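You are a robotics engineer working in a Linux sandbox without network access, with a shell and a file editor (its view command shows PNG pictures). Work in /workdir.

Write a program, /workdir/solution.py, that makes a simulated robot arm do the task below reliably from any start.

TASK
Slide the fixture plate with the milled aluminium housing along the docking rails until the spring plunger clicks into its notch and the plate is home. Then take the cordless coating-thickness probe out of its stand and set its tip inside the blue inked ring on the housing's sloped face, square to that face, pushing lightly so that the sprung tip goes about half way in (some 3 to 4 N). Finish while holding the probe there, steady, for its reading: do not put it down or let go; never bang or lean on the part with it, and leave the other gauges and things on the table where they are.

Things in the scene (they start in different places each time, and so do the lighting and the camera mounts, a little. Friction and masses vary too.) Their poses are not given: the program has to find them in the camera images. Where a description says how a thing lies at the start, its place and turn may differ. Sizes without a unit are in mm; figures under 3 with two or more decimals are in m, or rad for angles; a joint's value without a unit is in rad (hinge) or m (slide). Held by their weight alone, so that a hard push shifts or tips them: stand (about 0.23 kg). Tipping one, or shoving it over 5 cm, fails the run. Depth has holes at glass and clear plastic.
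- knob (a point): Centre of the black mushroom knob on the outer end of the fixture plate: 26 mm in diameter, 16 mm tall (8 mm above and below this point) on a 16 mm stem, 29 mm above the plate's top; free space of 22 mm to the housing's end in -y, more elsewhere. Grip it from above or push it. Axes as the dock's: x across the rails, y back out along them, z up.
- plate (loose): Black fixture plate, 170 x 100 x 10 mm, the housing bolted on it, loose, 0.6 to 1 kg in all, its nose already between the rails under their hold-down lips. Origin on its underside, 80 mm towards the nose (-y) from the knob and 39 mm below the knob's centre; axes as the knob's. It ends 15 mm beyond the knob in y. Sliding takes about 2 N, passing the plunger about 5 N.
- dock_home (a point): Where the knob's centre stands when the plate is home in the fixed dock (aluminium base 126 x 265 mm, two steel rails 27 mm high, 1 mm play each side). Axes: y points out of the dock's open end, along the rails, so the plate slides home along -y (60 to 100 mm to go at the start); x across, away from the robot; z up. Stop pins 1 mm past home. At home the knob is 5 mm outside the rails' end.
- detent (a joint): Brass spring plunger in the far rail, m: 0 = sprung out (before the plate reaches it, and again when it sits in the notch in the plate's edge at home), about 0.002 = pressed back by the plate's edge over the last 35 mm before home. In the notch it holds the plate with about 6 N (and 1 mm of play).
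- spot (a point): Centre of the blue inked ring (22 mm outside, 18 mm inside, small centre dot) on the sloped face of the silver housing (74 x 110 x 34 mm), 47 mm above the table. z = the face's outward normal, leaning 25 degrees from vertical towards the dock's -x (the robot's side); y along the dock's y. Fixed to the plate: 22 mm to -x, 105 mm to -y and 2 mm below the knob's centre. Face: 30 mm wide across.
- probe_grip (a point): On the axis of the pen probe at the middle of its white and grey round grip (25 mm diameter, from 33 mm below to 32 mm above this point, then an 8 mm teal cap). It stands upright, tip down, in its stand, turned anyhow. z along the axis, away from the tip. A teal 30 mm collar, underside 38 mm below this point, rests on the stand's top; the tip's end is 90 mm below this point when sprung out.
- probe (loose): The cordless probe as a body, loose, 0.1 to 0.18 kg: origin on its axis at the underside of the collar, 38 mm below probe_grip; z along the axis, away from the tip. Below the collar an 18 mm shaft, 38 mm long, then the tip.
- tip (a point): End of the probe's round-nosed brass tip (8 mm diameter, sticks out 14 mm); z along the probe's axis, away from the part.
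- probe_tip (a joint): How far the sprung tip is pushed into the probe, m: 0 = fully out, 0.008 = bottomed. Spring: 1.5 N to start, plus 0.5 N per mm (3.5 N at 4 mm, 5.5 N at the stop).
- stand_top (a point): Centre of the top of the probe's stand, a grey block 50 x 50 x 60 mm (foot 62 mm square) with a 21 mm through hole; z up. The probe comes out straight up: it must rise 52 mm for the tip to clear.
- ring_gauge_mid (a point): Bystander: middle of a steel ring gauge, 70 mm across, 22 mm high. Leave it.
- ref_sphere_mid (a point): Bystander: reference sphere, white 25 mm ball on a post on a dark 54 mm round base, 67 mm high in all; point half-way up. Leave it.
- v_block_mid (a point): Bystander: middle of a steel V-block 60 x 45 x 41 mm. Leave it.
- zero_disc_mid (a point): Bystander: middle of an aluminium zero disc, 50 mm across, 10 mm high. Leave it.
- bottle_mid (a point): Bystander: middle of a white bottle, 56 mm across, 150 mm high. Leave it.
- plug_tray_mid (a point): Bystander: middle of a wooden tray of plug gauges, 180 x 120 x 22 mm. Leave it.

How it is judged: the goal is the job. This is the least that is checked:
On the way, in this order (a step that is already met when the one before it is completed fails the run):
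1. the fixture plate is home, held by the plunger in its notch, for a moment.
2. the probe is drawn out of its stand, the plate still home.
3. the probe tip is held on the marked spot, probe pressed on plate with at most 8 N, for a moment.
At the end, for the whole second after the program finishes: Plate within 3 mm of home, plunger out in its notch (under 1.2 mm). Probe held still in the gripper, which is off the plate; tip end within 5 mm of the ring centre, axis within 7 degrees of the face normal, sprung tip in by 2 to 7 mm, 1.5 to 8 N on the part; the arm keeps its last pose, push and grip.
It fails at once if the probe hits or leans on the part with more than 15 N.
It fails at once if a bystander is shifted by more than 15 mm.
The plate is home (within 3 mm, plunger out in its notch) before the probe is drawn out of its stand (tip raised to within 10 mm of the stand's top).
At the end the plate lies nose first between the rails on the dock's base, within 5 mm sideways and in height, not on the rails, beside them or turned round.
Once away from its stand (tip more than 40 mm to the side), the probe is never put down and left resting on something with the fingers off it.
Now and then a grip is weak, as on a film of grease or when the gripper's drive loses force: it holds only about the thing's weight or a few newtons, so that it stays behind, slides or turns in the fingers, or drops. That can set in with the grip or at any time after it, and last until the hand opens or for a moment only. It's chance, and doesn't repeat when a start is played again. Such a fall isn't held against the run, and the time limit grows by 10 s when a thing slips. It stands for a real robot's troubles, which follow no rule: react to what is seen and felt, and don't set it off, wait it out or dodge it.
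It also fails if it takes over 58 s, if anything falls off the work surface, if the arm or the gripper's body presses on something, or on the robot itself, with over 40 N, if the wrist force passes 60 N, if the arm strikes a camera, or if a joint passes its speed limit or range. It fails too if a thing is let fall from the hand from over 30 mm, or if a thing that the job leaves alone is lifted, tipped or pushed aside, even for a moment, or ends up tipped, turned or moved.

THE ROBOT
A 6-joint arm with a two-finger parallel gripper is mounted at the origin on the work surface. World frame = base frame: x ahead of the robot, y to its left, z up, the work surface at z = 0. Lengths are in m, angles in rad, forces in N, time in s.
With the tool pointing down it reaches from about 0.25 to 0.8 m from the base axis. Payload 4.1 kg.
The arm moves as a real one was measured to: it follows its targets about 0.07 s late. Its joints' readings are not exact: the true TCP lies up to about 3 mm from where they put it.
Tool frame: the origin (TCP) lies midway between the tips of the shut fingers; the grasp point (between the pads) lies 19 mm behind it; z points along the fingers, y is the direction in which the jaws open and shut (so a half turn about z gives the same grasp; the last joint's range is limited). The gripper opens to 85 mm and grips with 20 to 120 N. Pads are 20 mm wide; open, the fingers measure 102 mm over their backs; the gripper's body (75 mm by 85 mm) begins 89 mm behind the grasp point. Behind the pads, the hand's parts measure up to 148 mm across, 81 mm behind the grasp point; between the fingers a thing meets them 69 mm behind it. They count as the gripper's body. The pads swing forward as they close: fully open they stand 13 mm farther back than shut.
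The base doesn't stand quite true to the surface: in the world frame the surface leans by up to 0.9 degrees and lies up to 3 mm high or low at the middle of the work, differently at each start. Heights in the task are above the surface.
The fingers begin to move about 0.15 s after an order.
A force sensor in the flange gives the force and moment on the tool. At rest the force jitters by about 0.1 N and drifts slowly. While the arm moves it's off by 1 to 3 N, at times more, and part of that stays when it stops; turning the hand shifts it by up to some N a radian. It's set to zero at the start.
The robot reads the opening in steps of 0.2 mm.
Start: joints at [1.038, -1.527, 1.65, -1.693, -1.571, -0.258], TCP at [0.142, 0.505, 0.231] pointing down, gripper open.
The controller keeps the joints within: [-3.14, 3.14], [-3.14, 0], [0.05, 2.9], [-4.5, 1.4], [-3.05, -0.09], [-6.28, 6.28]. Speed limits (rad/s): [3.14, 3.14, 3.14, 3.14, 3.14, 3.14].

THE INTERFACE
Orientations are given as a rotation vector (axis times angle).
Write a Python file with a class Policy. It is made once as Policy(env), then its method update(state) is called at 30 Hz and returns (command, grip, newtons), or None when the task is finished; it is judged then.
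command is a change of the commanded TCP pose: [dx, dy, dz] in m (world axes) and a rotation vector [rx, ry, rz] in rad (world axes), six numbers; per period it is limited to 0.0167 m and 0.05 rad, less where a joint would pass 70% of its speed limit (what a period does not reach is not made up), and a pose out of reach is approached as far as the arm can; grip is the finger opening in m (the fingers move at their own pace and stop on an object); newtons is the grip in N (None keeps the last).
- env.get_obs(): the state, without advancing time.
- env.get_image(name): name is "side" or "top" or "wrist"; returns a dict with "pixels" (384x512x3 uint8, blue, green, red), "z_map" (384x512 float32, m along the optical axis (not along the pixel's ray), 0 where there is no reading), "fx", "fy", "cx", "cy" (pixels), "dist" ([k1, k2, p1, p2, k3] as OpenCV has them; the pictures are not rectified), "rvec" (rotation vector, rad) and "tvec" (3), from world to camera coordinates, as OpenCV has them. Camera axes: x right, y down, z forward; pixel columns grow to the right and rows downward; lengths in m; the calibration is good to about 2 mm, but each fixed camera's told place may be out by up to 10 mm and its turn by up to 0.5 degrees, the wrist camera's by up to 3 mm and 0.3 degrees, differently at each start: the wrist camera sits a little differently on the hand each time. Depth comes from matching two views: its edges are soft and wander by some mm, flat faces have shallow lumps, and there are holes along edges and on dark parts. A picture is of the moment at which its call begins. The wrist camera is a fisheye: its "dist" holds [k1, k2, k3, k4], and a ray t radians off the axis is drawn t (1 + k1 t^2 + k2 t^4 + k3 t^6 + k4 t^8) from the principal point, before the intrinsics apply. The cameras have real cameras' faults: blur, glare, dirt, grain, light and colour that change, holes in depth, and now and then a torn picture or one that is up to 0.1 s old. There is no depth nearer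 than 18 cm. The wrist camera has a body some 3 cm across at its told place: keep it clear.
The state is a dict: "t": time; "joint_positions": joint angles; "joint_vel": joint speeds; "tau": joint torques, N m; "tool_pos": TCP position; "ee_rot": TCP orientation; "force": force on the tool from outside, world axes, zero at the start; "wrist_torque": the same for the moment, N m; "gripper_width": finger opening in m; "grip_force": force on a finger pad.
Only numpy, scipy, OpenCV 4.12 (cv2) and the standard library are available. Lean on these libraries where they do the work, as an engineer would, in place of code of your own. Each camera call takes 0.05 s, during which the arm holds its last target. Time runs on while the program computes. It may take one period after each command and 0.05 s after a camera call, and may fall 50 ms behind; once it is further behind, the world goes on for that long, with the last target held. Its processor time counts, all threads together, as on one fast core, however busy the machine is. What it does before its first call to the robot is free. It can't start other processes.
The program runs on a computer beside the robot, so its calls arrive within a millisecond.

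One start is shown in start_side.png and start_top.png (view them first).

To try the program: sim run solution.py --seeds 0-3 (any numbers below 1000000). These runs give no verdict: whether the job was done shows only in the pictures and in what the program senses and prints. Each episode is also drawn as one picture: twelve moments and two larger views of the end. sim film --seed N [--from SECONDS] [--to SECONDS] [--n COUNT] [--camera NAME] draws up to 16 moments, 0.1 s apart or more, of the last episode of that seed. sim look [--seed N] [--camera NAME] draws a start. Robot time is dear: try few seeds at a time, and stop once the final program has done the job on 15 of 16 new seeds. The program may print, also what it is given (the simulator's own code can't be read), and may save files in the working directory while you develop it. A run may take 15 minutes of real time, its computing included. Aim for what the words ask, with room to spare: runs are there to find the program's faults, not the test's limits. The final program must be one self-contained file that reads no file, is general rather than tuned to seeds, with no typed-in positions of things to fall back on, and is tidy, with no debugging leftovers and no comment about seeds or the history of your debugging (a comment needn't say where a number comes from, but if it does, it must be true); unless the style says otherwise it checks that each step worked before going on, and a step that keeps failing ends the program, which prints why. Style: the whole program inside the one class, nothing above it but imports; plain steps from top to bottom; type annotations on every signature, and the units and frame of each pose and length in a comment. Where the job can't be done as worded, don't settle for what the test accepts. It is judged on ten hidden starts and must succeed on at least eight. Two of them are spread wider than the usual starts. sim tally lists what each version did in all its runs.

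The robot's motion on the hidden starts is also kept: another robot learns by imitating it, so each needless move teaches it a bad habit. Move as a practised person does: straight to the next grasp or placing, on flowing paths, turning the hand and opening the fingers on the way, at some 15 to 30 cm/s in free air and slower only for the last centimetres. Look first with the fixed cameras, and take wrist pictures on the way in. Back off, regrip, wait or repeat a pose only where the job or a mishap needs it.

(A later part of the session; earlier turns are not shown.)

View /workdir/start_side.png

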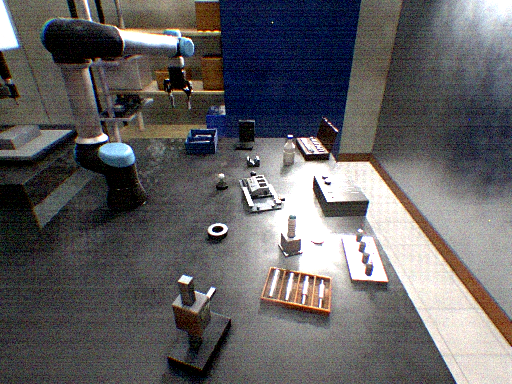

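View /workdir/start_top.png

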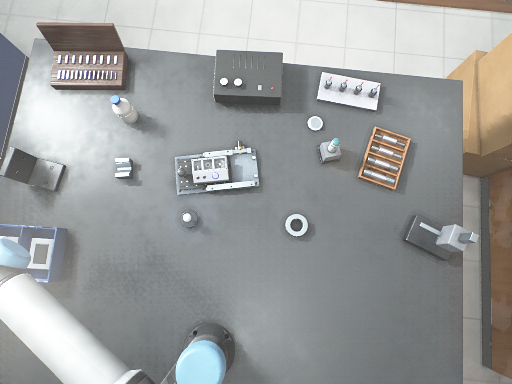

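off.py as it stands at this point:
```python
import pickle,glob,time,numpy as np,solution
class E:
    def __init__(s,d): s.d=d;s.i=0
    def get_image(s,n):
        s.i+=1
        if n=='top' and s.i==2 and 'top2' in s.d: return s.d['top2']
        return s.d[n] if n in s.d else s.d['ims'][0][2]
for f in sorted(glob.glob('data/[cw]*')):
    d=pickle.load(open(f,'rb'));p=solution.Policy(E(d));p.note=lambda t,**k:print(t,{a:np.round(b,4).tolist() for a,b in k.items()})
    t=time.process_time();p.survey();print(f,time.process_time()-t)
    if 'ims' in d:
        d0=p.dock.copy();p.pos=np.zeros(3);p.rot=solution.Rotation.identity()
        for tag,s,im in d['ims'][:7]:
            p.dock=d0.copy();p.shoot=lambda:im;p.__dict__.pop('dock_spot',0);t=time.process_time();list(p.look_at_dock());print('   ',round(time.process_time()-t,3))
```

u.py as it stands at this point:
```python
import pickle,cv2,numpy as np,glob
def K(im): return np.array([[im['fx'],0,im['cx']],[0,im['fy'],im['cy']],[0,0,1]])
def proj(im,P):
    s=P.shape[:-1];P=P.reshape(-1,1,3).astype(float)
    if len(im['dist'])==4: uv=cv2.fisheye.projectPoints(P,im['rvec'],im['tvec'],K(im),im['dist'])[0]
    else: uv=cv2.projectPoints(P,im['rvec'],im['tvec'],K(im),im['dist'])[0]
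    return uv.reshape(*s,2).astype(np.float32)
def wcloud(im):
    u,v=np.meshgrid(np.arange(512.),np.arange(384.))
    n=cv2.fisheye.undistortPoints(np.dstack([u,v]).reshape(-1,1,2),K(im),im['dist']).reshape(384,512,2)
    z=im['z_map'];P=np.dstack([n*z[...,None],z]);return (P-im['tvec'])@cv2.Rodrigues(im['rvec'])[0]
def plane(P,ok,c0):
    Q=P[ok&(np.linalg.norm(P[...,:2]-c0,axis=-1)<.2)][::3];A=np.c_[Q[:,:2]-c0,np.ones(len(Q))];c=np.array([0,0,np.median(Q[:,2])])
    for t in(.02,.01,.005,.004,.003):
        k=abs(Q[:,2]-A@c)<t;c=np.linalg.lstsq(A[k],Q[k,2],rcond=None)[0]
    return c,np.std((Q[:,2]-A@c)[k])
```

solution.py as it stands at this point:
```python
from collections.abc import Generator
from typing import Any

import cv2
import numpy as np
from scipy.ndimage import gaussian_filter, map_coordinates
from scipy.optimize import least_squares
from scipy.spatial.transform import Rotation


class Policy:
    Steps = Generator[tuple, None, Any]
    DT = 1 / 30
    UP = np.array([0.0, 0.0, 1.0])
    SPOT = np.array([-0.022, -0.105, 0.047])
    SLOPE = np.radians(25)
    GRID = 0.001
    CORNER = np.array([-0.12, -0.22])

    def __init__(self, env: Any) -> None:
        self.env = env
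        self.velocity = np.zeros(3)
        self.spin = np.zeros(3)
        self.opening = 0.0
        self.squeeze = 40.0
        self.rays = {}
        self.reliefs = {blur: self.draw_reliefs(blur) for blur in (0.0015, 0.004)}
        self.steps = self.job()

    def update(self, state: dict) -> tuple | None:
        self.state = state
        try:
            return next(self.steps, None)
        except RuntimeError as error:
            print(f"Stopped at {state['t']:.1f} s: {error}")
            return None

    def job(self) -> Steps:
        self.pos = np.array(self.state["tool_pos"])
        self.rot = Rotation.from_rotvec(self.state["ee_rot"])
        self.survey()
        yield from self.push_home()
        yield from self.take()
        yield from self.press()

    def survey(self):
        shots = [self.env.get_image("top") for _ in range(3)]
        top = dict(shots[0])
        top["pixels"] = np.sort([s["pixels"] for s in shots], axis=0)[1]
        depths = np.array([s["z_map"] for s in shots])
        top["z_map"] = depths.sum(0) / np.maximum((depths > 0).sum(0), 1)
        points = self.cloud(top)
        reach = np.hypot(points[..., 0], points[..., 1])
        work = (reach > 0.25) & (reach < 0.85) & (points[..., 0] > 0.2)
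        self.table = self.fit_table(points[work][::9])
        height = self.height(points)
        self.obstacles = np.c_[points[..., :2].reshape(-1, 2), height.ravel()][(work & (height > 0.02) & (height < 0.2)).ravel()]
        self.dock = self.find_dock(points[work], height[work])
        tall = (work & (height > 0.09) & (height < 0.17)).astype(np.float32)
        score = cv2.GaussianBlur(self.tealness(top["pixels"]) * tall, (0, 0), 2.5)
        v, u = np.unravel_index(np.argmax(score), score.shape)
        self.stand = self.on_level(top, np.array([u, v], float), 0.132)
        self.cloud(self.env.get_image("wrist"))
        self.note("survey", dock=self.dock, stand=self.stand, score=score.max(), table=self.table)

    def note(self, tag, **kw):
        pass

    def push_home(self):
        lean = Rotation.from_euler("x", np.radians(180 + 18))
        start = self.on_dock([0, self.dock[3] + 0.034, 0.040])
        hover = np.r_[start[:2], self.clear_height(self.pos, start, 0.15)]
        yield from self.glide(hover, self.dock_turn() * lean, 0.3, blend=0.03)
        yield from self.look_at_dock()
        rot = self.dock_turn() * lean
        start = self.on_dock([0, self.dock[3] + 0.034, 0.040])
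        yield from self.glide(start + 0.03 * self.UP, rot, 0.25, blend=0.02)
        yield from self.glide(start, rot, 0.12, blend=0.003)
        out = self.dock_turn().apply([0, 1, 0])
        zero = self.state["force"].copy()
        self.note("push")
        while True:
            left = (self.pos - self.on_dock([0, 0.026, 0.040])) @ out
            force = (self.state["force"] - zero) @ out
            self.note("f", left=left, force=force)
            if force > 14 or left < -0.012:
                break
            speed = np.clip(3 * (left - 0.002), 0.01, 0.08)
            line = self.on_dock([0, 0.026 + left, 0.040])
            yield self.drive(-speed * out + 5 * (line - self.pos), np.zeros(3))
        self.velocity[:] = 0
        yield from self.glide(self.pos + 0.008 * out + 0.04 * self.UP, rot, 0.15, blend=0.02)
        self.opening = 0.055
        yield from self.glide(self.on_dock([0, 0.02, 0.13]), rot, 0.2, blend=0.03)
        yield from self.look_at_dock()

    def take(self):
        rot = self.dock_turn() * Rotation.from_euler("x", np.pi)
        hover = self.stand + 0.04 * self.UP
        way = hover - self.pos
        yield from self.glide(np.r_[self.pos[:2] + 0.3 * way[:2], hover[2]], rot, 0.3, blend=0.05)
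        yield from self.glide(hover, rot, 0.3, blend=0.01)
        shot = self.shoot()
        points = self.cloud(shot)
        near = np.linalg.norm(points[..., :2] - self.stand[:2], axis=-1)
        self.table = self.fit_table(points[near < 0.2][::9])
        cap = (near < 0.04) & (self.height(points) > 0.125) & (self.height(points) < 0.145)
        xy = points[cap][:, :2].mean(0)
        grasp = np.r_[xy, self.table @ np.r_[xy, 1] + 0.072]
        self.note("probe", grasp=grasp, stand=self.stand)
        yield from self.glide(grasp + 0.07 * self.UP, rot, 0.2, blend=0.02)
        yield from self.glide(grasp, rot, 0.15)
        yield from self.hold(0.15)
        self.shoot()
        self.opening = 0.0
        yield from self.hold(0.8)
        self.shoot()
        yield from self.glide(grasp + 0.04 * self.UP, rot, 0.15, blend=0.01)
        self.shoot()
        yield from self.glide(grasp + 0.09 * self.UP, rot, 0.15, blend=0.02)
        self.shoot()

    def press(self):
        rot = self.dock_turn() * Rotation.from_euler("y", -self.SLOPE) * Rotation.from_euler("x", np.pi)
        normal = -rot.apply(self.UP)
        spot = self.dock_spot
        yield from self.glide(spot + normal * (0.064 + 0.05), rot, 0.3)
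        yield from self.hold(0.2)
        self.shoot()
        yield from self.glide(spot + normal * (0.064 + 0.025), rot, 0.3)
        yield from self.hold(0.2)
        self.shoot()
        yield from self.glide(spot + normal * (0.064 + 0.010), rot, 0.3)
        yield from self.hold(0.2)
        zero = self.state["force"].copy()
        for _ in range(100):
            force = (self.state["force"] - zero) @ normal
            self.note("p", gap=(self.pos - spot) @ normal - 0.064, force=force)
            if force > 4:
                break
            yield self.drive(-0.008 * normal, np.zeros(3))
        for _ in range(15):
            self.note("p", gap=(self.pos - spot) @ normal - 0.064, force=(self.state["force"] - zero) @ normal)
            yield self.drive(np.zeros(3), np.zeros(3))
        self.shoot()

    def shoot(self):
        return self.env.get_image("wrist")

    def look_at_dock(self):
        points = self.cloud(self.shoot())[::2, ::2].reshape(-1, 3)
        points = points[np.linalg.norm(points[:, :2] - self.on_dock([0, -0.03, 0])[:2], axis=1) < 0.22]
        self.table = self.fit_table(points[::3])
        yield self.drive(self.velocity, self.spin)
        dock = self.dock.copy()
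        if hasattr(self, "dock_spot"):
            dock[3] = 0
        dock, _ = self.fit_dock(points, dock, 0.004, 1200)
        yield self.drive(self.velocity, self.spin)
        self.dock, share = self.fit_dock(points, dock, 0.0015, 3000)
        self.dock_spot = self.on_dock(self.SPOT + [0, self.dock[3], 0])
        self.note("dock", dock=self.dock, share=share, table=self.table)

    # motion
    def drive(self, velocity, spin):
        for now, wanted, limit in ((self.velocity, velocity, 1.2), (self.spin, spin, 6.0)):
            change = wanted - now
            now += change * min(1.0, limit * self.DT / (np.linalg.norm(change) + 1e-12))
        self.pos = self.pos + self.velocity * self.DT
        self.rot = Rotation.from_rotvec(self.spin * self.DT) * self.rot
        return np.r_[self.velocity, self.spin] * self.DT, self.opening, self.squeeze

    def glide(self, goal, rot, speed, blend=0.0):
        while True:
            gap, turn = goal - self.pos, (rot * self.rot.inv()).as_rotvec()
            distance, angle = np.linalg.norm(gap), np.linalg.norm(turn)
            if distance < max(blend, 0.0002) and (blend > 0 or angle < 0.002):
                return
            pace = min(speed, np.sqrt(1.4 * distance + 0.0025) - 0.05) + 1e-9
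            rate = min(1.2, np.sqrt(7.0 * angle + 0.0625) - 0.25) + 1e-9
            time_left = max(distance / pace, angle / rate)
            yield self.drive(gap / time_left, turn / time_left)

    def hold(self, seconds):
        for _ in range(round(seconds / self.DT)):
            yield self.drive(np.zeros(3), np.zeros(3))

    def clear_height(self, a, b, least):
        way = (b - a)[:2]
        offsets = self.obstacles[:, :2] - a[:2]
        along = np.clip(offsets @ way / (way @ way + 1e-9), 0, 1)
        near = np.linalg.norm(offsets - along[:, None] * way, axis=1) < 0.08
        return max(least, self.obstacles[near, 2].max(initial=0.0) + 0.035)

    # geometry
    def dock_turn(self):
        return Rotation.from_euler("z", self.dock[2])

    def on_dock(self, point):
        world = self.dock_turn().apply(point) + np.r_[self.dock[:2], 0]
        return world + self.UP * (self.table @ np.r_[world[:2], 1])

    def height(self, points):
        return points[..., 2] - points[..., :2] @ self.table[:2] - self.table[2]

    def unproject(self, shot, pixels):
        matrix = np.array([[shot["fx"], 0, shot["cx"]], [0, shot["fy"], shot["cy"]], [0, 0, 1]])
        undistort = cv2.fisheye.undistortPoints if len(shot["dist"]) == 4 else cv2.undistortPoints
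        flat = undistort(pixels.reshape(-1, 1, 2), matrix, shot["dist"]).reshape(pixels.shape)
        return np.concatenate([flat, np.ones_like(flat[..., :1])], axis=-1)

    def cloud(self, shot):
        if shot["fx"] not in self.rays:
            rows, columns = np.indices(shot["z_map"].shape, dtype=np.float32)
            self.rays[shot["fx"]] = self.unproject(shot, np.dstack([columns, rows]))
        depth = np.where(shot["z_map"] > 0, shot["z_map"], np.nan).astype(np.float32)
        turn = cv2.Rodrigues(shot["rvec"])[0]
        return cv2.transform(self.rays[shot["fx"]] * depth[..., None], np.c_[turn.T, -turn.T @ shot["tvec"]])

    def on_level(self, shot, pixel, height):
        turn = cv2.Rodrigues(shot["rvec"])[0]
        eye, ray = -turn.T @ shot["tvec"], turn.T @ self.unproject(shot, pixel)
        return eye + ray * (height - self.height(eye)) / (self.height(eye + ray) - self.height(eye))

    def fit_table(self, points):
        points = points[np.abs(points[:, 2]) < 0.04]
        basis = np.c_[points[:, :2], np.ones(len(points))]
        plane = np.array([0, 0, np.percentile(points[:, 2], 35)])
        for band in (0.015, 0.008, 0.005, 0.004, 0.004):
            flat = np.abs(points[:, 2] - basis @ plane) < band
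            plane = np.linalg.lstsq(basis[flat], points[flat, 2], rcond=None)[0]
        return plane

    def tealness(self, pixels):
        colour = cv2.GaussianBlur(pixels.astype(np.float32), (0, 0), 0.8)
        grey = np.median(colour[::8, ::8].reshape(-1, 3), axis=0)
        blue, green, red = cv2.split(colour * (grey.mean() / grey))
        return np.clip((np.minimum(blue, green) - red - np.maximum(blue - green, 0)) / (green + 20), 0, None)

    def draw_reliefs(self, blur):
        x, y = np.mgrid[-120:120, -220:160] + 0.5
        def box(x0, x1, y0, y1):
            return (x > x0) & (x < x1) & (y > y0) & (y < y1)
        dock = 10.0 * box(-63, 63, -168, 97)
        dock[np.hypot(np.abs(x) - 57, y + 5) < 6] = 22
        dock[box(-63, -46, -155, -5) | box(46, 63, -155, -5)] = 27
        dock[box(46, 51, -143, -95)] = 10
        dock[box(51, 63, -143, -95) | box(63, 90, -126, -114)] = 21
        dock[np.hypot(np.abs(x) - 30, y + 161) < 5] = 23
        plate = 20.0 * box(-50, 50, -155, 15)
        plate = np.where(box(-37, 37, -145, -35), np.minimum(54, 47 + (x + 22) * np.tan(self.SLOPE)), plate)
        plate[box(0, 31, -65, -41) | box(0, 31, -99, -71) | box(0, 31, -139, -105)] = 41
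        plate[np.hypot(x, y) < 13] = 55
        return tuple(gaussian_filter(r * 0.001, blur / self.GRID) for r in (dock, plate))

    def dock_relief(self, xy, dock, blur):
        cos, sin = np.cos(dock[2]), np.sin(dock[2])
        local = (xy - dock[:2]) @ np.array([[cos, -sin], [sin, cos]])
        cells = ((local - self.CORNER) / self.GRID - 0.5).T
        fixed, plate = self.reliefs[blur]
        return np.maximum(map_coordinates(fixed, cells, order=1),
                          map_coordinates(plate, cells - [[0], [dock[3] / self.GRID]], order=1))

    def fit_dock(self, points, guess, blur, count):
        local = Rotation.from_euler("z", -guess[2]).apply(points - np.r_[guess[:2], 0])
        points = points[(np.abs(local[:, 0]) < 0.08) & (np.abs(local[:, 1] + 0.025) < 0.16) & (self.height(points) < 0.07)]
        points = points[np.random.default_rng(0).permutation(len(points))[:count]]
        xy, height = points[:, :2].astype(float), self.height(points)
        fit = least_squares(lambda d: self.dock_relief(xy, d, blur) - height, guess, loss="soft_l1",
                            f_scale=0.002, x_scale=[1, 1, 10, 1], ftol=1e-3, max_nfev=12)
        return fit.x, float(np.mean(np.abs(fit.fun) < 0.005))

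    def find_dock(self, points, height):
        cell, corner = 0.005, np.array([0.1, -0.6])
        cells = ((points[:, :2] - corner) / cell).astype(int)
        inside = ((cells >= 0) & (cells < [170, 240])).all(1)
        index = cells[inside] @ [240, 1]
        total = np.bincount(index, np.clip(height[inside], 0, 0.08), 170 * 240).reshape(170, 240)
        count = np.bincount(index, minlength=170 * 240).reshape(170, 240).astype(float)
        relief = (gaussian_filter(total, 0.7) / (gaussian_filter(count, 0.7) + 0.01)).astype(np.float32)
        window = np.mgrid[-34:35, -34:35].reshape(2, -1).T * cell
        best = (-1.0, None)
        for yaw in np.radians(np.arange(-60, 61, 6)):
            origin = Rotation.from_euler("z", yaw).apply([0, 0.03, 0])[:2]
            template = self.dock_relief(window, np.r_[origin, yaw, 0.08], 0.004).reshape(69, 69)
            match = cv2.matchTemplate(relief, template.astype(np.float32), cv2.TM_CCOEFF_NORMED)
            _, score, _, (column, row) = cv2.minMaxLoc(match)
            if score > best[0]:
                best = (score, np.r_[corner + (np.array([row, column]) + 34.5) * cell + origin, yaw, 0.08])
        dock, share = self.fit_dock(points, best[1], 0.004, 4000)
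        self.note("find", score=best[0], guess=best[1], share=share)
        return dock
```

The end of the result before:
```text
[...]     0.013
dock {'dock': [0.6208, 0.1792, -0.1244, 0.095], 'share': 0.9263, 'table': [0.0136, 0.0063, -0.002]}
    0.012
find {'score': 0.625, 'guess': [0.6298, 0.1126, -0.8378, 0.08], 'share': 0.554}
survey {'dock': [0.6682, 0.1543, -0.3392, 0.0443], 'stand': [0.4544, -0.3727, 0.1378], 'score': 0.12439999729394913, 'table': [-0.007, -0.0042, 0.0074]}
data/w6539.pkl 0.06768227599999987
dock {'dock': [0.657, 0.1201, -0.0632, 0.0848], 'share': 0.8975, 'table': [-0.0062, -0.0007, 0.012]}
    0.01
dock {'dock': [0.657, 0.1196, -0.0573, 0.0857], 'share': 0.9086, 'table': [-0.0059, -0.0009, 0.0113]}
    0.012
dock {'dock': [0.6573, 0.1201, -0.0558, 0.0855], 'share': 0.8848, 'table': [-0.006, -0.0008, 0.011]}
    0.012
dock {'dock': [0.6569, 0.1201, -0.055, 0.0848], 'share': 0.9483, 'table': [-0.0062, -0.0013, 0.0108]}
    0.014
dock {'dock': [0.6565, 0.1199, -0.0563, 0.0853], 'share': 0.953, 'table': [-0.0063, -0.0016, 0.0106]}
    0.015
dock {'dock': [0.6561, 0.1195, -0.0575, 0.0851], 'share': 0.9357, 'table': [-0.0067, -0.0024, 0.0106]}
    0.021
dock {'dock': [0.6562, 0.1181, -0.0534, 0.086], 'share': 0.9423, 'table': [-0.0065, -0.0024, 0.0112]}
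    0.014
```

```bash
cd /workdir; python3 - <<'E'
s=open('solution.py').read()
s=s.replace("best = (-1.0, None)","best = (np.inf, None)")
s=s.replace("""            match = cv2.matchTemplate(relief, template.astype(np.float32), cv2.TM_CCOEFF_NORMED)
            _, score, _, (column, row) = cv2.minMaxLoc(match)
            if score > best[0]:
""","""            footprint = cv2.dilate((template > 0.004).astype(np.uint8), np.ones((3, 3)))
            match = cv2.matchTemplate(relief, template.astype(np.float32), cv2.TM_SQDIFF, mask=footprint)
            score, _, (column, row), _ = cv2.minMaxLoc(np.sqrt(np.abs(match) / footprint.sum()))
            if score < best[0]:
""")
open('solution.py','w').write(s)
E
export OMP_NUM_THREADS=1 OPENBLAS_NUM_THREADS=1; python3 off.py | grep -A2 find; cat solution.py harness.py > dev.py; sim run dev.py --seeds 6-7
```

```text
find {'score': 0.0055, 'guess': [0.5037, 0.1018, -0.2094, 0.08], 'share': 0.75}
survey {'dock': [0.501, 0.091, -0.2129, 0.0924], 'stand': [0.6597, -0.2474, 0.1336], 'score': 0.11969999969005585, 'table': [0.0077, 0.0112, -0.0007]}
data/c0.pkl 0.11338378300000002
find {'score': 0.0054, 'guess': [0.5525, 0.0275, 0.0, 0.08], 'share': 0.757}
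survey {'dock': [0.5479, 0.0281, 0.0471, 0.0774], 'stand': [0.4821, -0.3141, 0.1388], 'score': 0.15919999778270721, 'table': [0.014, -0.0009, -0.0003]}
data/c1.pkl 0.11434090399999997
find {'score': 0.0045, 'guess': [0.4963, 0.1868, 0.2094, 0.08], 'share': 0.7912}
survey {'dock': [0.493, 0.1885, 0.2251, 0.0746], 'stand': [0.4926, -0.3236, 0.1298], 'score': 0.14069999754428864, 'table': [-0.0162, 0.0064, 0.0078]}
data/c2.pkl 0.11299445300000005
find {'score': 0.0053, 'guess': [0.5418, 0.136, -0.3142, 0.08], 'share': 0.793}
survey {'dock': [0.5372, 0.1206, -0.2724, 0.0958], 'stand': [0.3571, 0.2537, 0.1498], 'score': 0.16169999539852142, 'table': [-0.0012, 0.0105, 0.0155]}
data/c3.pkl 0.11680160500000003
find {'score': 0.0055, 'guess': [0.6137, 0.1118, -0.2094, 0.08], 'share': 0.7418}
survey {'dock': [0.6116, 0.1145, -0.221, 0.0777], 'stand': [0.497, -0.3464, 0.1248], 'score': 0.148499995470047, 'table': [-0.0124, -0.0021, -0.0017]}
data/c4.pkl 0.1075740810000001
find {'score': 0.0048, 'guess': [0.5106, 0.1823, -0.1047, 0.08], 'share': 0.7892}
survey {'dock': [0.5111, 0.1873, -0.103, 0.0742], 'stand': [0.4944, -0.2479, 0.1291], 'score': 0.15029999613761902, 'table': [-0.0013, 0.0133, 0.001]}
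data/c5.pkl 0.10843951100000004
find {'score': 0.0059, 'guess': [0.6206, 0.1923, -0.1047, 0.08], 'share': 0.6818}
survey {'dock': [0.6197, 0.1784, -0.1417, 0.0971], 'stand': [0.4587, -0.3499, 0.129], 'score': 0.11789999902248383, 'table': [0.0135, 0.0115, -0.0051]}
data/w6192.pkl 0.098491518
--
find {'score': 0.0059, 'guess': [0.6556, 0.1223, -0.1047, 0.08], 'share': 0.6965}
survey {'dock': [0.6523, 0.1151, -0.0679, 0.0895], 'stand': [0.4544, -0.3727, 0.1378], 'score': 0.12439999729394913, 'table': [-0.007, -0.0042, 0.0074]}
data/w6539.pkl 0.0933610760000001
seed 6: ran (20.21 s, 0.11 s of it while the program computed)
  peaks (forces smoothed over 0.04 s; joint_speed as a share of its limit): {'wrist_N': 14.72, 'joint_speed': 0.22}
  printed:
    0.00 find score=0.0056 guess=[ 0.6556  0.1223 -0.1047  0.08  ] share=0.808
    0.00 survey dock=[ 0.6524  0.1143 -0.0697  0.0903] stand=[ 0.4574 -0.3727  0.1377] score=0.1501999944448471 table=[-0.0088 -0.0042  0.0081]
    2.46 dock dock=[ 0.6574  0.1202 -0.0499  0.0846] share=0.935 table=[-0.0054  0.0028  0.0099]
    3.42 push
    6.74 dock dock=[ 6.560e-01  1.181e-01 -5.640e-02 -3.000e-04] share=0.8923 table=[-0.0051  0.0016  0.009 ]
    8.84 probe grasp=[ 0.4629 -0.3727  0.0797] stand=[ 0.4574 -0.3727  0.1377]
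    data/r213.pkl slow [(0.0, 0.15)]
seed 7: ran (19.01 s, 0.11 s of it while the program computed)
  peaks (forces smoothed over 0.04 s; joint_speed as a share of its limit): {'wrist_N': 14.71, 'joint_speed': 0.23}
  printed:
    0.00 find score=0.0056 guess=[ 0.6206  0.1923 -0.1047  0.08  ] share=0.7715
    0.00 survey dock=[ 0.6197  0.1778 -0.1365  0.0958] stand=[ 0.4587 -0.3498  0.1292] score=0.14180000126361847 table=[ 0.0133  0.0114 -0.0049]
    2.29 dock dock=[ 0.6234  0.1807 -0.1267  0.0956] share=0.9267 table=[ 0.0113  0.0106 -0.0004]
    3.46 push
    6.84 dock dock=[ 0.622   0.1808 -0.1305 -0.0009] share=0.8913 table=[ 0.0112  0.0097 -0.0008]
    9.01 probe grasp=[ 0.4662 -0.3498  0.0725] stand=[ 0.4587 -0.3498  0.1292]
    data/r329.pkl slow [(0.0, 0.15)]
seed 6 drawn, picture: /workdir/pics/film_10_6.png
seed 7 drawn, picture: /workdir/pics/film_10_7.png
2 run
```

```bash
cd /workdir; cat > t5.py <<'E'
from u import *
import sys
rows=[]
for f in ['data/r213.pkl','data/r329.pkl']:
    d=pickle.load(open(f,'rb'))
    print([(round(float(k['left'])*1e3,1),round(float(k['force']),1)) for t,g,n,k in d['notes'] if g=='f'])
    print([(round(float(k['gap'])*1e3,1),round(float(k['force']),1)) for t,g,n,k in d['notes'] if g=='p'])
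    print([(round(l['t'],1),round(l['gripper_width']*1e3,1),round(l['grip_force']),l['force'].round(1).tolist()) for l in d['log'] if 9.5<l['t']<13][::3])
    print([round(o['t'],1) for n,o,i in d['ims']], d['log'][-1]['tool_pos']-d['log'][-1]['cmd'])
    W=[i for n,o,i in d['ims'] if n=='wrist']
    W=[W[i] for i in(3,4,5,7,8,9,10)]
    rows.append(np.hstack([cv2.resize(i['pixels'][170:330,200:290],None,fx=3,fy=3,interpolation=cv2.INTER_CUBIC) for i in W]))
    def dc(i):
        h=cv2.applyColorMap(np.clip((i['z_map']-.17)/.15*255,0,255).astype(np.uint8),cv2.COLORMAP_TURBO);h[i['z_map']==0]=0;return h
    rows.append(np.hstack([cv2.resize(dc(i)[170:290,200:290],None,fx=3,fy=3,interpolation=0) for i in W]))
cv2.imwrite('pics/a.png',np.vstack(rows))
E
python3 t5.py
```

View /workdir/pics/a.png

View /workdir/pics/film_10_6.png

```text
[(92.6, 0.0), (91.3, 0.4), (88.9, 1.2), (86.2, 0.2), (83.5, -0.7), (80.9, 0.1), (78.2, -0.5), (75.5, 5.5), (72.9, 0.4), (70.2, 2.5), (67.5, 0.3), (64.9, 1.8), (62.2, 1.2), (59.5, 2.1), (56.9, 2.7), (54.2, 2.5), (51.5, 2.3), (48.9, 1.8), (46.2, 1.8), (43.5, 1.7), (40.9, 1.0), (38.2, 1.4), (35.5, 1.8), (32.9, 3.0), (30.2, 1.6), (27.5, 1.9), (25.0, 2.1), (22.7, 7.3), (20.6, 6.8), (18.8, 5.6), (17.1, 4.7), (15.6, 4.5), (14.2, 3.9), (13.0, 3.7), (11.9, 4.5), (10.9, 3.6), (10.0, 4.5), (9.2, 3.9), (8.5, 4.3), (7.8, 4.6), (7.3, 4.1), (6.7, 4.1), (6.3, 5.1), (5.8, 4.7), (5.4, 5.0), (5.1, 4.6), (4.8, 4.6), (4.4, 4.2), (4.1, 4.7), (3.8, 4.7), (3.4, 4.4), (3.1, 4.1), (2.8, 4.4), (2.4, 4.4), (2.1, 4.3), (1.8, 4.5), (1.4, 4.5), (1.1, 4.0), (0.8, 4.3), (0.4, 3.8), (0.1, 3.4), (-0.2, 2.6), (-0.6, 1.8), (-0.9, 1.8), (-1.2, 0.1), (-1.6, 0.0), (-1.9, -0.3), (-2.2, -0.2), (-2.6, 0.3), (-2.9, 2.0), (-3.2, 2.1), (-3.6, 1.2), (-3.9, 1.2), (-4.2, 2.6), (-4.6, 3.1), (-4.9, 4.4), (-5.2, 5.6), (-5.6, 7.0), (-5.9, 7.6), (-6.2, 8.9), (-6.6, 8.3), (-6.9, 10.3), (-7.2, 11.9), (-7.6, 13.0), (-7.9, 14.4)]
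[(10.1, 0.0), (9.8, -0.0), (9.6, 0.1), (9.3, -0.2), (9.0, -0.2), (8.8, -0.4), (8.5, -0.3), (8.2, -0.6), (8.0, -0.3), (7.7, -0.6), (7.4, -0.4), (7.2, -0.7), (6.9, -0.7), (6.6, -0.7), (6.4, -0.9), (6.1, -0.5), (5.8, -0.3), (5.6, -0.7), (5.3, -0.4), (5.0, -0.2), (4.8, -0.4), (4.5, -0.8), (4.2, -1.1), (4.0, -0.8), (3.7, -1.4), (3.4, -1.6), (3.2, -1.4), (2.9, -1.5), (2.6, -1.2), (2.4, -1.5), (2.1, -1.0), (1.8, -0.9), (1.6, -0.5), (1.3, -0.1), (1.0, -0.1), (0.8, -0.3), (0.5, 0.0), (0.2, -0.7), (-0.0, -0.7), (-0.3, -0.5), (-0.6, -0.2), (-0.8, -0.3), (-1.1, -1.0), (-1.4, -0.4), (-1.6, -0.7), (-1.9, -0.5), (-2.2, -0.8), (-2.4, -1.3), (-2.7, -1.6), (-3.0, -1.3), (-3.2, -1.5), (-3.5, -1.1), (-3.8, -1.2), (-4.0, -1.1), (-4.3, -0.7), (-4.6, -0.5), (-4.8, -0.9), (-5.1, -0.7), (-5.4, -0.5), (-5.6, -0.9), (-5.9, -1.2), (-6.2, -0.8), (-6.4, -0.7), (-6.7, -0.9), (-7.0, -0.8), (-7.2, -0.9), (-7.5, -0.6), (-7.8, -0.7), (-8.0, -0.8), (-8.3, -1.1), (-8.6, -0.7), (-8.8, -0.9), (-9.1, -0.7), (-9.4, -0.9), (-9.6, -1.1), (-9.9, -1.1), (-10.2, -1.1), (-10.4, -1.1), (-10.7, -1.3), (-11.0, -1.2), (-11.2, -1.2), (-11.5, -1.1), (-11.8, -0.8), (-12.0, -0.9), (-12.3, -1.2), (-12.6, -1.3), (-12.8, -1.1), (-13.1, -0.6), (-13.4, -1.0), (-13.6, -0.8), (-13.9, -1.1), (-14.2, -0.7), (-14.4, -1.2), (-14.7, -1.0), (-15.0, -0.9), (-15.2, -0.4), (-15.5, -0.6), (-15.8, -0.2), (-16.0, -0.3), (-16.3, -0.2), (-16.6, -0.0), (-16.6, -0.3), (-16.6, -0.5), (-16.6, -0.5), (-16.6, -0.4), (-16.6, -0.4), (-16.6, -0.5), (-16.6, -0.2), (-16.6, -0.4), (-16.6, -0.4), (-16.6, -0.4), (-16.6, -0.4), (-16.6, -0.6), (-16.6, -0.4), (-16.6, -0.4)]
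[(9.5, 55.0, 0, [2.2, -5.3, -0.5]), (9.6, 55.0, 0, [1.9, -5.9, -0.3]), (9.7, 55.0, 0, [1.9, -4.8, -0.8]), (9.8, 55.0, 0, [2.2, -5.4, 0.3]), (9.9, 55.0, 0, [1.9, -4.7, 0.2]), (10.1, 55.0, 0, [2.1, -4.5, 0.3]), (10.2, 55.0, 0, [2.1, -4.4, 0.3]), (10.3, 44.0, 0, [2.2, -4.4, 0.2]), (10.4, 29.0, 0, [2.1, -4.5, 0.4]), (10.5, 23.6, 39, [2.1, -4.6, 2.2]), (10.6, 23.6, 39, [2.1, -4.4, 2.3]), (10.7, 23.9, 33, [2.2, -4.7, 0.3]), (10.8, 24.8, 3, [1.8, -4.7, 0.5]), (10.9, 24.8, 3, [1.7, -4.7, 0.3]), (11.0, 24.8, 2, [1.1, -4.8, -0.4]), (11.1, 24.8, 2, [2.4, -5.0, 0.9]), (11.3, 24.8, 3, [2.2, -5.7, -0.2]), (11.4, 24.6, 3, [2.0, -4.8, -1.7]), (11.5, 20.6, 0, [2.2, -5.1, 1.0]), (11.6, 0.0, 0, [3.1, -7.0, -1.4]), (11.7, 0.0, 0, [3.3, -6.0, 0.9]), (11.8, 0.0, 0, [3.3, -7.6, 1.6]), (11.9, 0.0, 0, [4.0, -6.6, 0.6]), (12.0, 0.0, 0, [2.9, -5.8, 0.9]), (12.1, 0.0, 0, [2.8, -6.0, 1.5]), (12.2, 0.0, 0, [2.9, -5.3, 2.1]), (12.3, 0.0, 0, [4.0, -6.4, 1.9]), (12.4, 0.0, 0, [1.9, -5.3, 2.0]), (12.5, 0.0, 0, [3.6, -4.8, 1.0]), (12.6, 0.0, 0, [3.8, -7.1, 1.4]), (12.7, 0.0, 0, [-0.4, -6.2, 1.9]), (12.8, 0.0, 0, [1.3, -3.8, 1.1]), (12.9, 0.0, 0, [2.0, -4.6, 2.0])]
[0.0, 0.1, 0.1, 0.3, 2.3, 6.6, 8.8, 10.0, 10.8, 11.2, 11.5, 13.7, 14.4, 18.9] [-1.37895756e-05  6.79398334e-06 -4.60131397e-06]
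[(103.5, 0.0), (102.3, 0.4), (99.8, 1.3), (97.1, 2.6), (94.4, 1.4), (91.8, 1.4), (89.1, 0.5), (86.4, 6.3), (83.8, 0.1), (81.1, 1.8), (78.4, 1.8), (75.8, 2.4), (73.1, 1.7), (70.4, 2.0), (67.8, 0.3), (65.1, 1.1), (62.4, 2.3), (59.8, 2.5), (57.1, 2.8), (54.4, 2.0), (51.8, -0.1), (49.1, 0.4), (46.4, 0.6), (43.8, 1.5), (41.1, 2.0), (38.4, 2.0), (35.8, 2.4), (33.1, 2.3), (30.4, 2.3), (27.8, 1.2), (25.2, 2.8), (22.9, 8.5), (20.8, 5.9), (18.9, 4.7), (17.2, 4.6), (15.7, 5.0), (14.3, 4.9), (13.1, 4.3), (12.0, 4.4), (11.0, 4.1), (10.1, 4.5), (9.3, 4.8), (8.6, 4.9), (7.9, 4.3), (7.3, 4.2), (6.8, 4.3), (6.3, 4.6), (5.9, 4.6), (5.5, 4.2), (5.1, 4.8), (4.8, 5.0), (4.5, 4.7), (4.1, 4.5), (3.8, 4.6), (3.5, 4.4), (3.1, 4.1), (2.8, 4.6), (2.5, 4.2), (2.1, 4.3), (1.8, 4.5), (1.5, 4.1), (1.1, 4.1), (0.8, 3.9), (0.5, 3.2), (0.1, 2.6), (-0.2, 1.5), (-0.5, 1.0), (-0.9, 0.7), (-1.2, 0.4), (-1.5, 0.7), (-1.9, 0.8), (-2.2, 1.4), (-2.5, 2.8), (-2.9, 2.2), (-3.2, 2.3), (-3.5, 2.3), (-3.9, 3.2), (-4.2, 4.5), (-4.5, 5.5), (-4.9, 6.4), (-5.2, 7.6), (-5.5, 8.6), (-5.9, 8.7), (-6.2, 10.6), (-6.5, 12.1), (-6.9, 13.2), (-7.2, 14.7)]
[(10.1, 0.0), (9.8, 0.2), (9.6, 0.2), (9.3, 0.3), (9.0, -0.0), (8.8, 0.2), (8.5, 0.2), (8.2, 0.4), (8.0, 0.7), (7.7, 0.9), (7.4, 0.2), (7.2, 0.6), (6.9, 0.2), (6.6, 0.1), (6.4, 0.3), (6.1, 0.1), (5.8, 0.2), (5.6, 0.7), (5.3, 0.5), (5.0, 0.4), (4.8, 0.7), (4.5, 0.6), (4.2, 0.6), (4.0, 0.5), (3.7, 0.5), (3.4, 0.4), (3.2, 0.7), (2.9, -0.2), (2.6, -0.2), (2.4, -0.1), (2.1, -0.1), (1.8, -0.2), (1.6, -0.0), (1.3, 0.3), (1.0, 0.9), (0.8, 1.8), (0.5, 2.0), (0.2, 1.9), (-0.0, 2.3), (-0.3, 2.5), (-0.6, 2.4), (-0.8, 2.9), (-1.1, 2.2), (-1.4, 2.5), (-1.6, 2.3), (-1.9, 2.6), (-2.2, 2.6), (-2.4, 2.8), (-2.7, 3.0), (-3.0, 3.2), (-3.2, 3.7), (-3.5, 3.6), (-3.8, 3.5), (-4.0, 3.4), (-4.3, 3.8), (-4.6, 3.8), (-4.8, 4.6), (-4.8, 4.6), (-4.8, 4.4), (-4.8, 4.6), (-4.8, 4.4), (-4.8, 4.7), (-4.8, 4.5), (-4.8, 4.5), (-4.8, 4.6), (-4.8, 4.5), (-4.8, 4.5), (-4.8, 4.4), (-4.8, 4.4), (-4.8, 4.5), (-4.8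, 4.7), (-4.8, 4.6)]
[(9.5, 55.0, 0, [-1.5, -4.0, 0.9]), (9.6, 55.0, 0, [-1.6, -3.1, 0.5]), (9.7, 55.0, 0, [-1.4, -4.1, -0.5]), (9.8, 55.0, 0, [-0.8, -4.2, 0.2]), (9.9, 55.0, 0, [-0.4, -4.2, 0.1]), (10.0, 55.0, 0, [-0.5, -3.0, 0.5]), (10.1, 55.0, 0, [-0.7, -3.0, 0.8]), (10.3, 55.0, 0, [-0.7, -3.1, 0.3]), (10.4, 53.6, 0, [-1.0, -3.2, 0.3]), (10.5, 39.1, 0, [-0.9, -3.0, 0.2]), (10.6, 24.3, 18, [-1.0, -0.1, 10.2]), (10.7, 23.6, 40, [-0.6, -3.1, 2.9]), (10.8, 23.6, 40, [-0.7, -3.2, 2.8]), (10.9, 23.6, 40, [-0.6, -3.3, 2.7]), (11.0, 23.6, 40, [-0.6, -3.1, 2.9]), (11.1, 23.6, 39, [-0.6, -3.3, -2.8]), (11.2, 23.6, 39, [-2.3, -3.6, -2.8]), (11.3, 23.6, 39, [-0.8, -4.6, -1.2]), (11.5, 23.6, 39, [-0.8, -3.8, -3.8]), (11.6, 23.6, 39, [-0.9, -4.3, -2.3]), (11.7, 23.6, 39, [-0.9, -4.1, -1.7]), (11.8, 23.6, 39, [-0.8, -6.0, -3.8]), (11.9, 23.6, 39, [-0.6, -6.5, -0.7]), (12.0, 23.6, 39, [-1.5, -4.7, -0.4]), (12.1, 23.6, 39, [-0.5, -3.4, -0.2]), (12.2, 23.6, 39, [-0.2, -3.6, -0.3]), (12.3, 23.6, 39, [-1.4, -3.0, -1.0]), (12.4, 23.6, 39, [-1.1, -4.5, -1.6]), (12.5, 23.6, 39, [-1.6, -4.6, -1.5]), (12.6, 23.6, 39, [-0.4, -2.0, -0.8]), (12.7, 23.6, 39, [-2.1, -4.0, -0.6]), (12.8, 23.6, 39, [-1.5, -2.8, -0.2]), (12.9, 23.6, 39, [-3.1, -3.1, 0.1])]
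[0.0, 0.1, 0.1, 0.3, 2.2, 6.7, 9.0, 10.2, 11.0, 11.4, 11.7, 13.9, 14.6, 17.7] [-5.61471127e-05  3.41782248e-05  4.54409370e-05]
```

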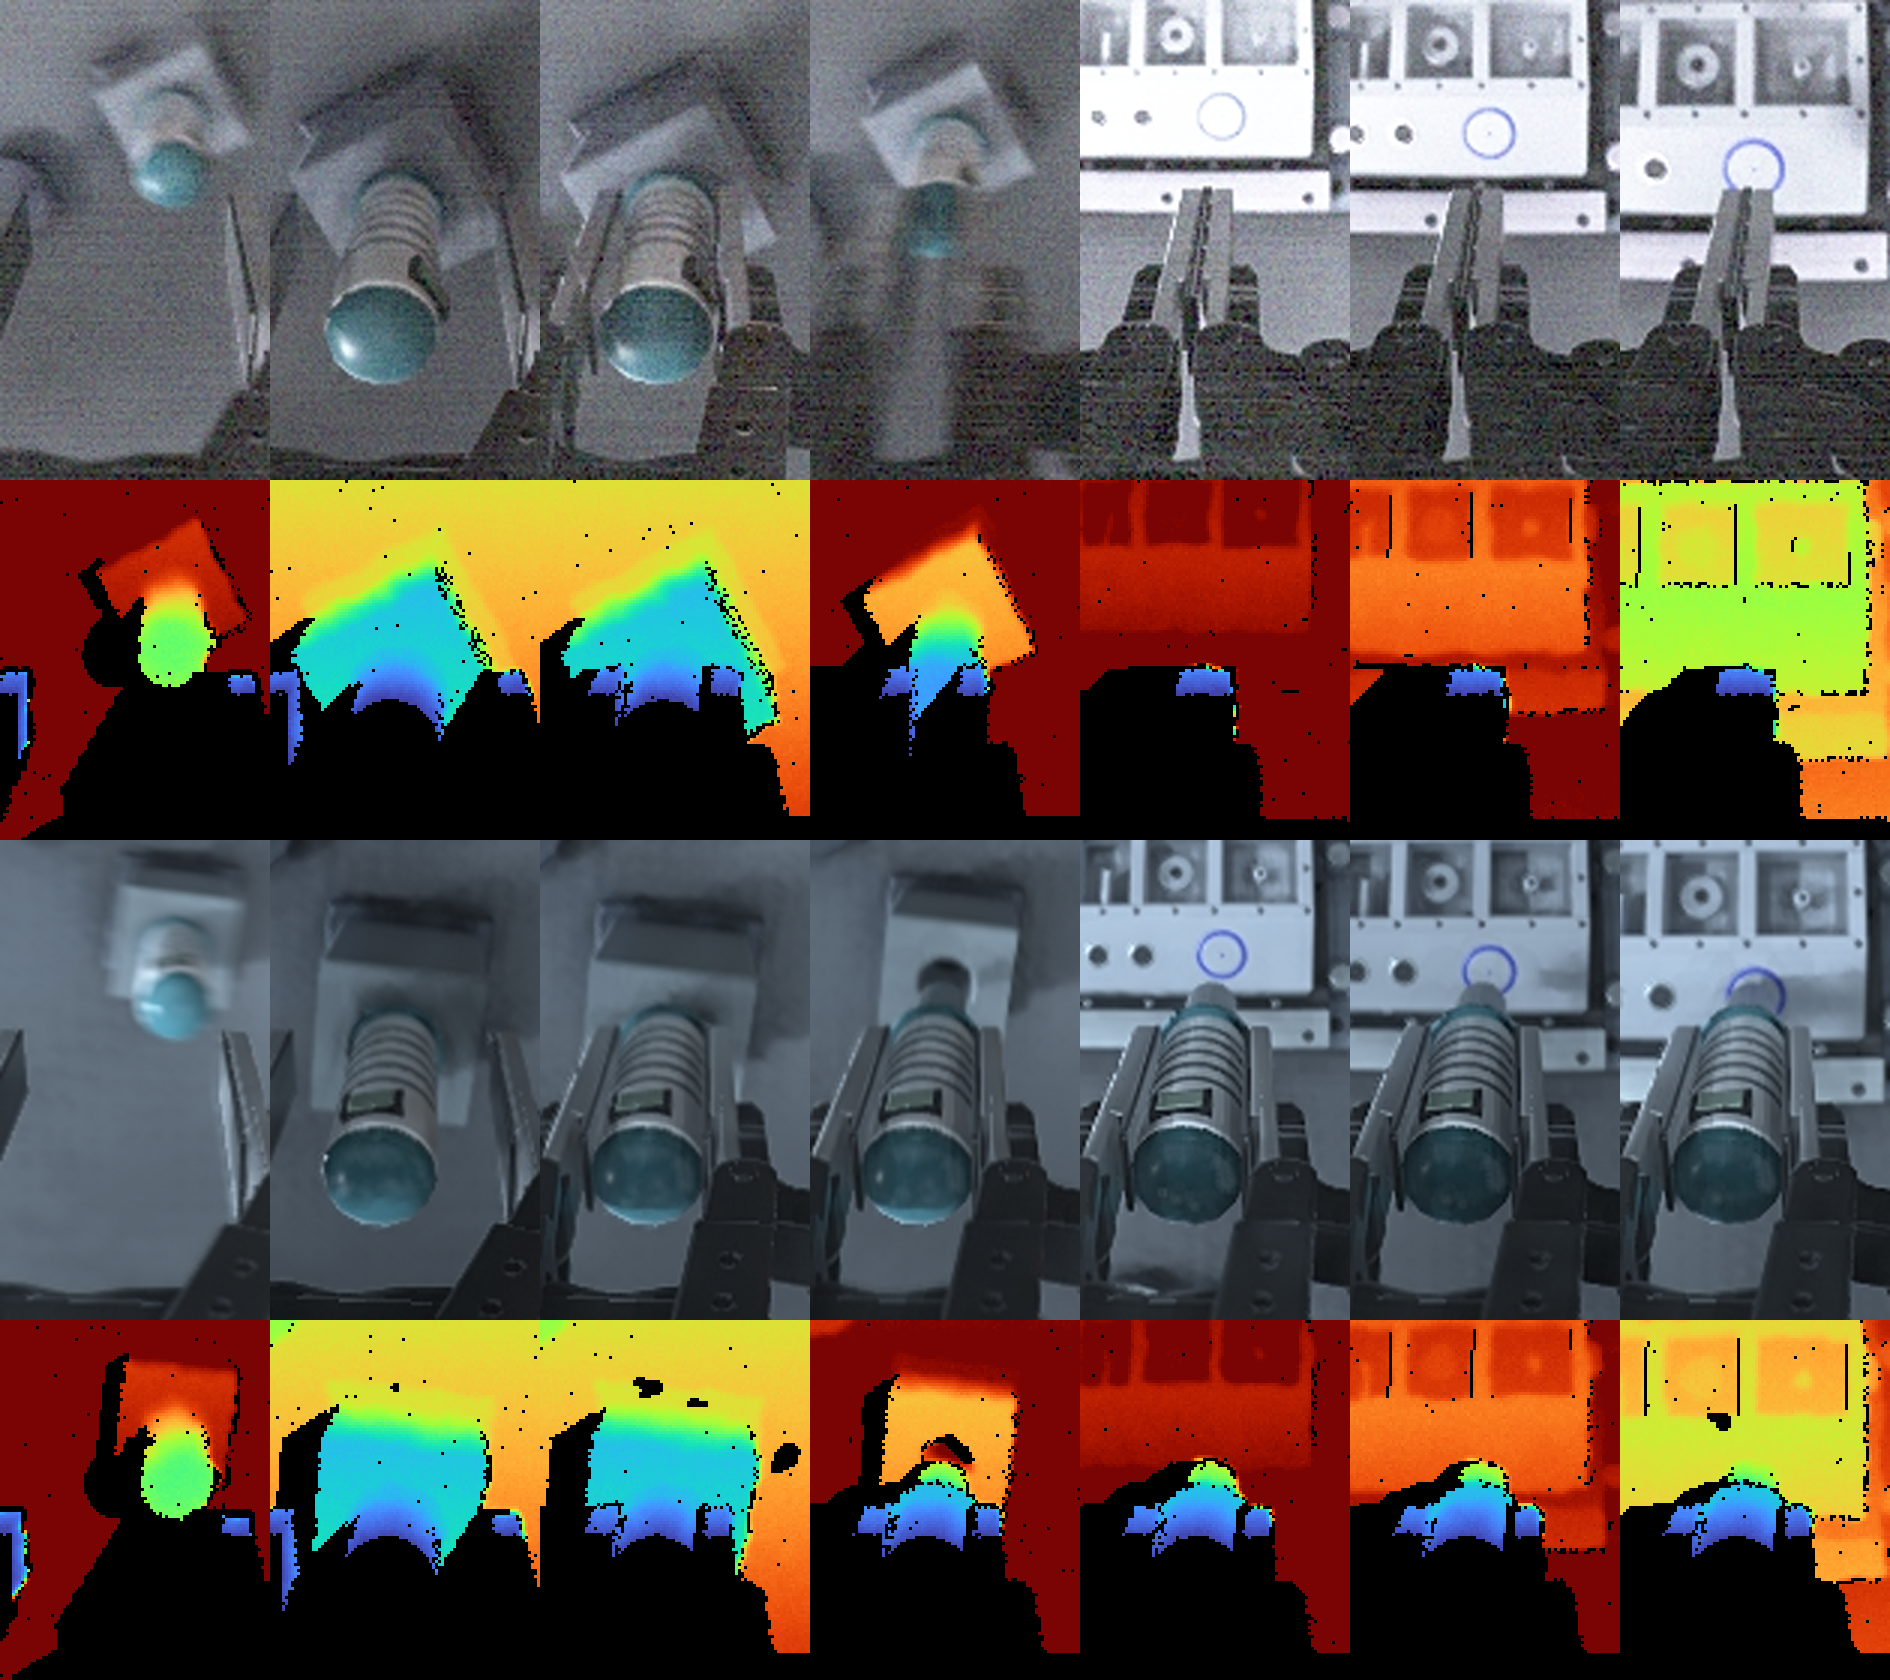

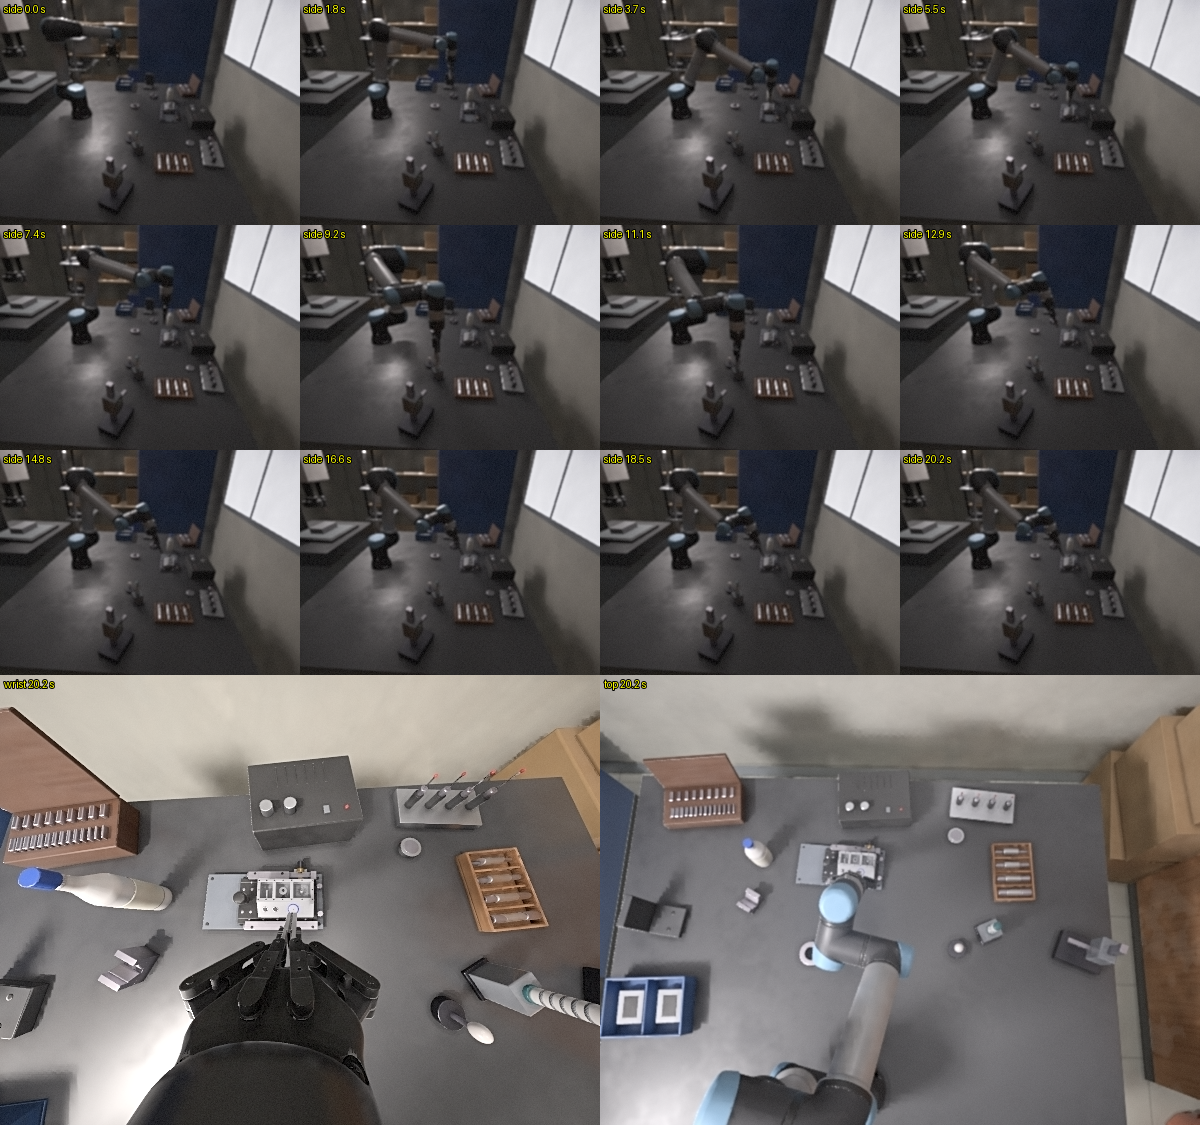

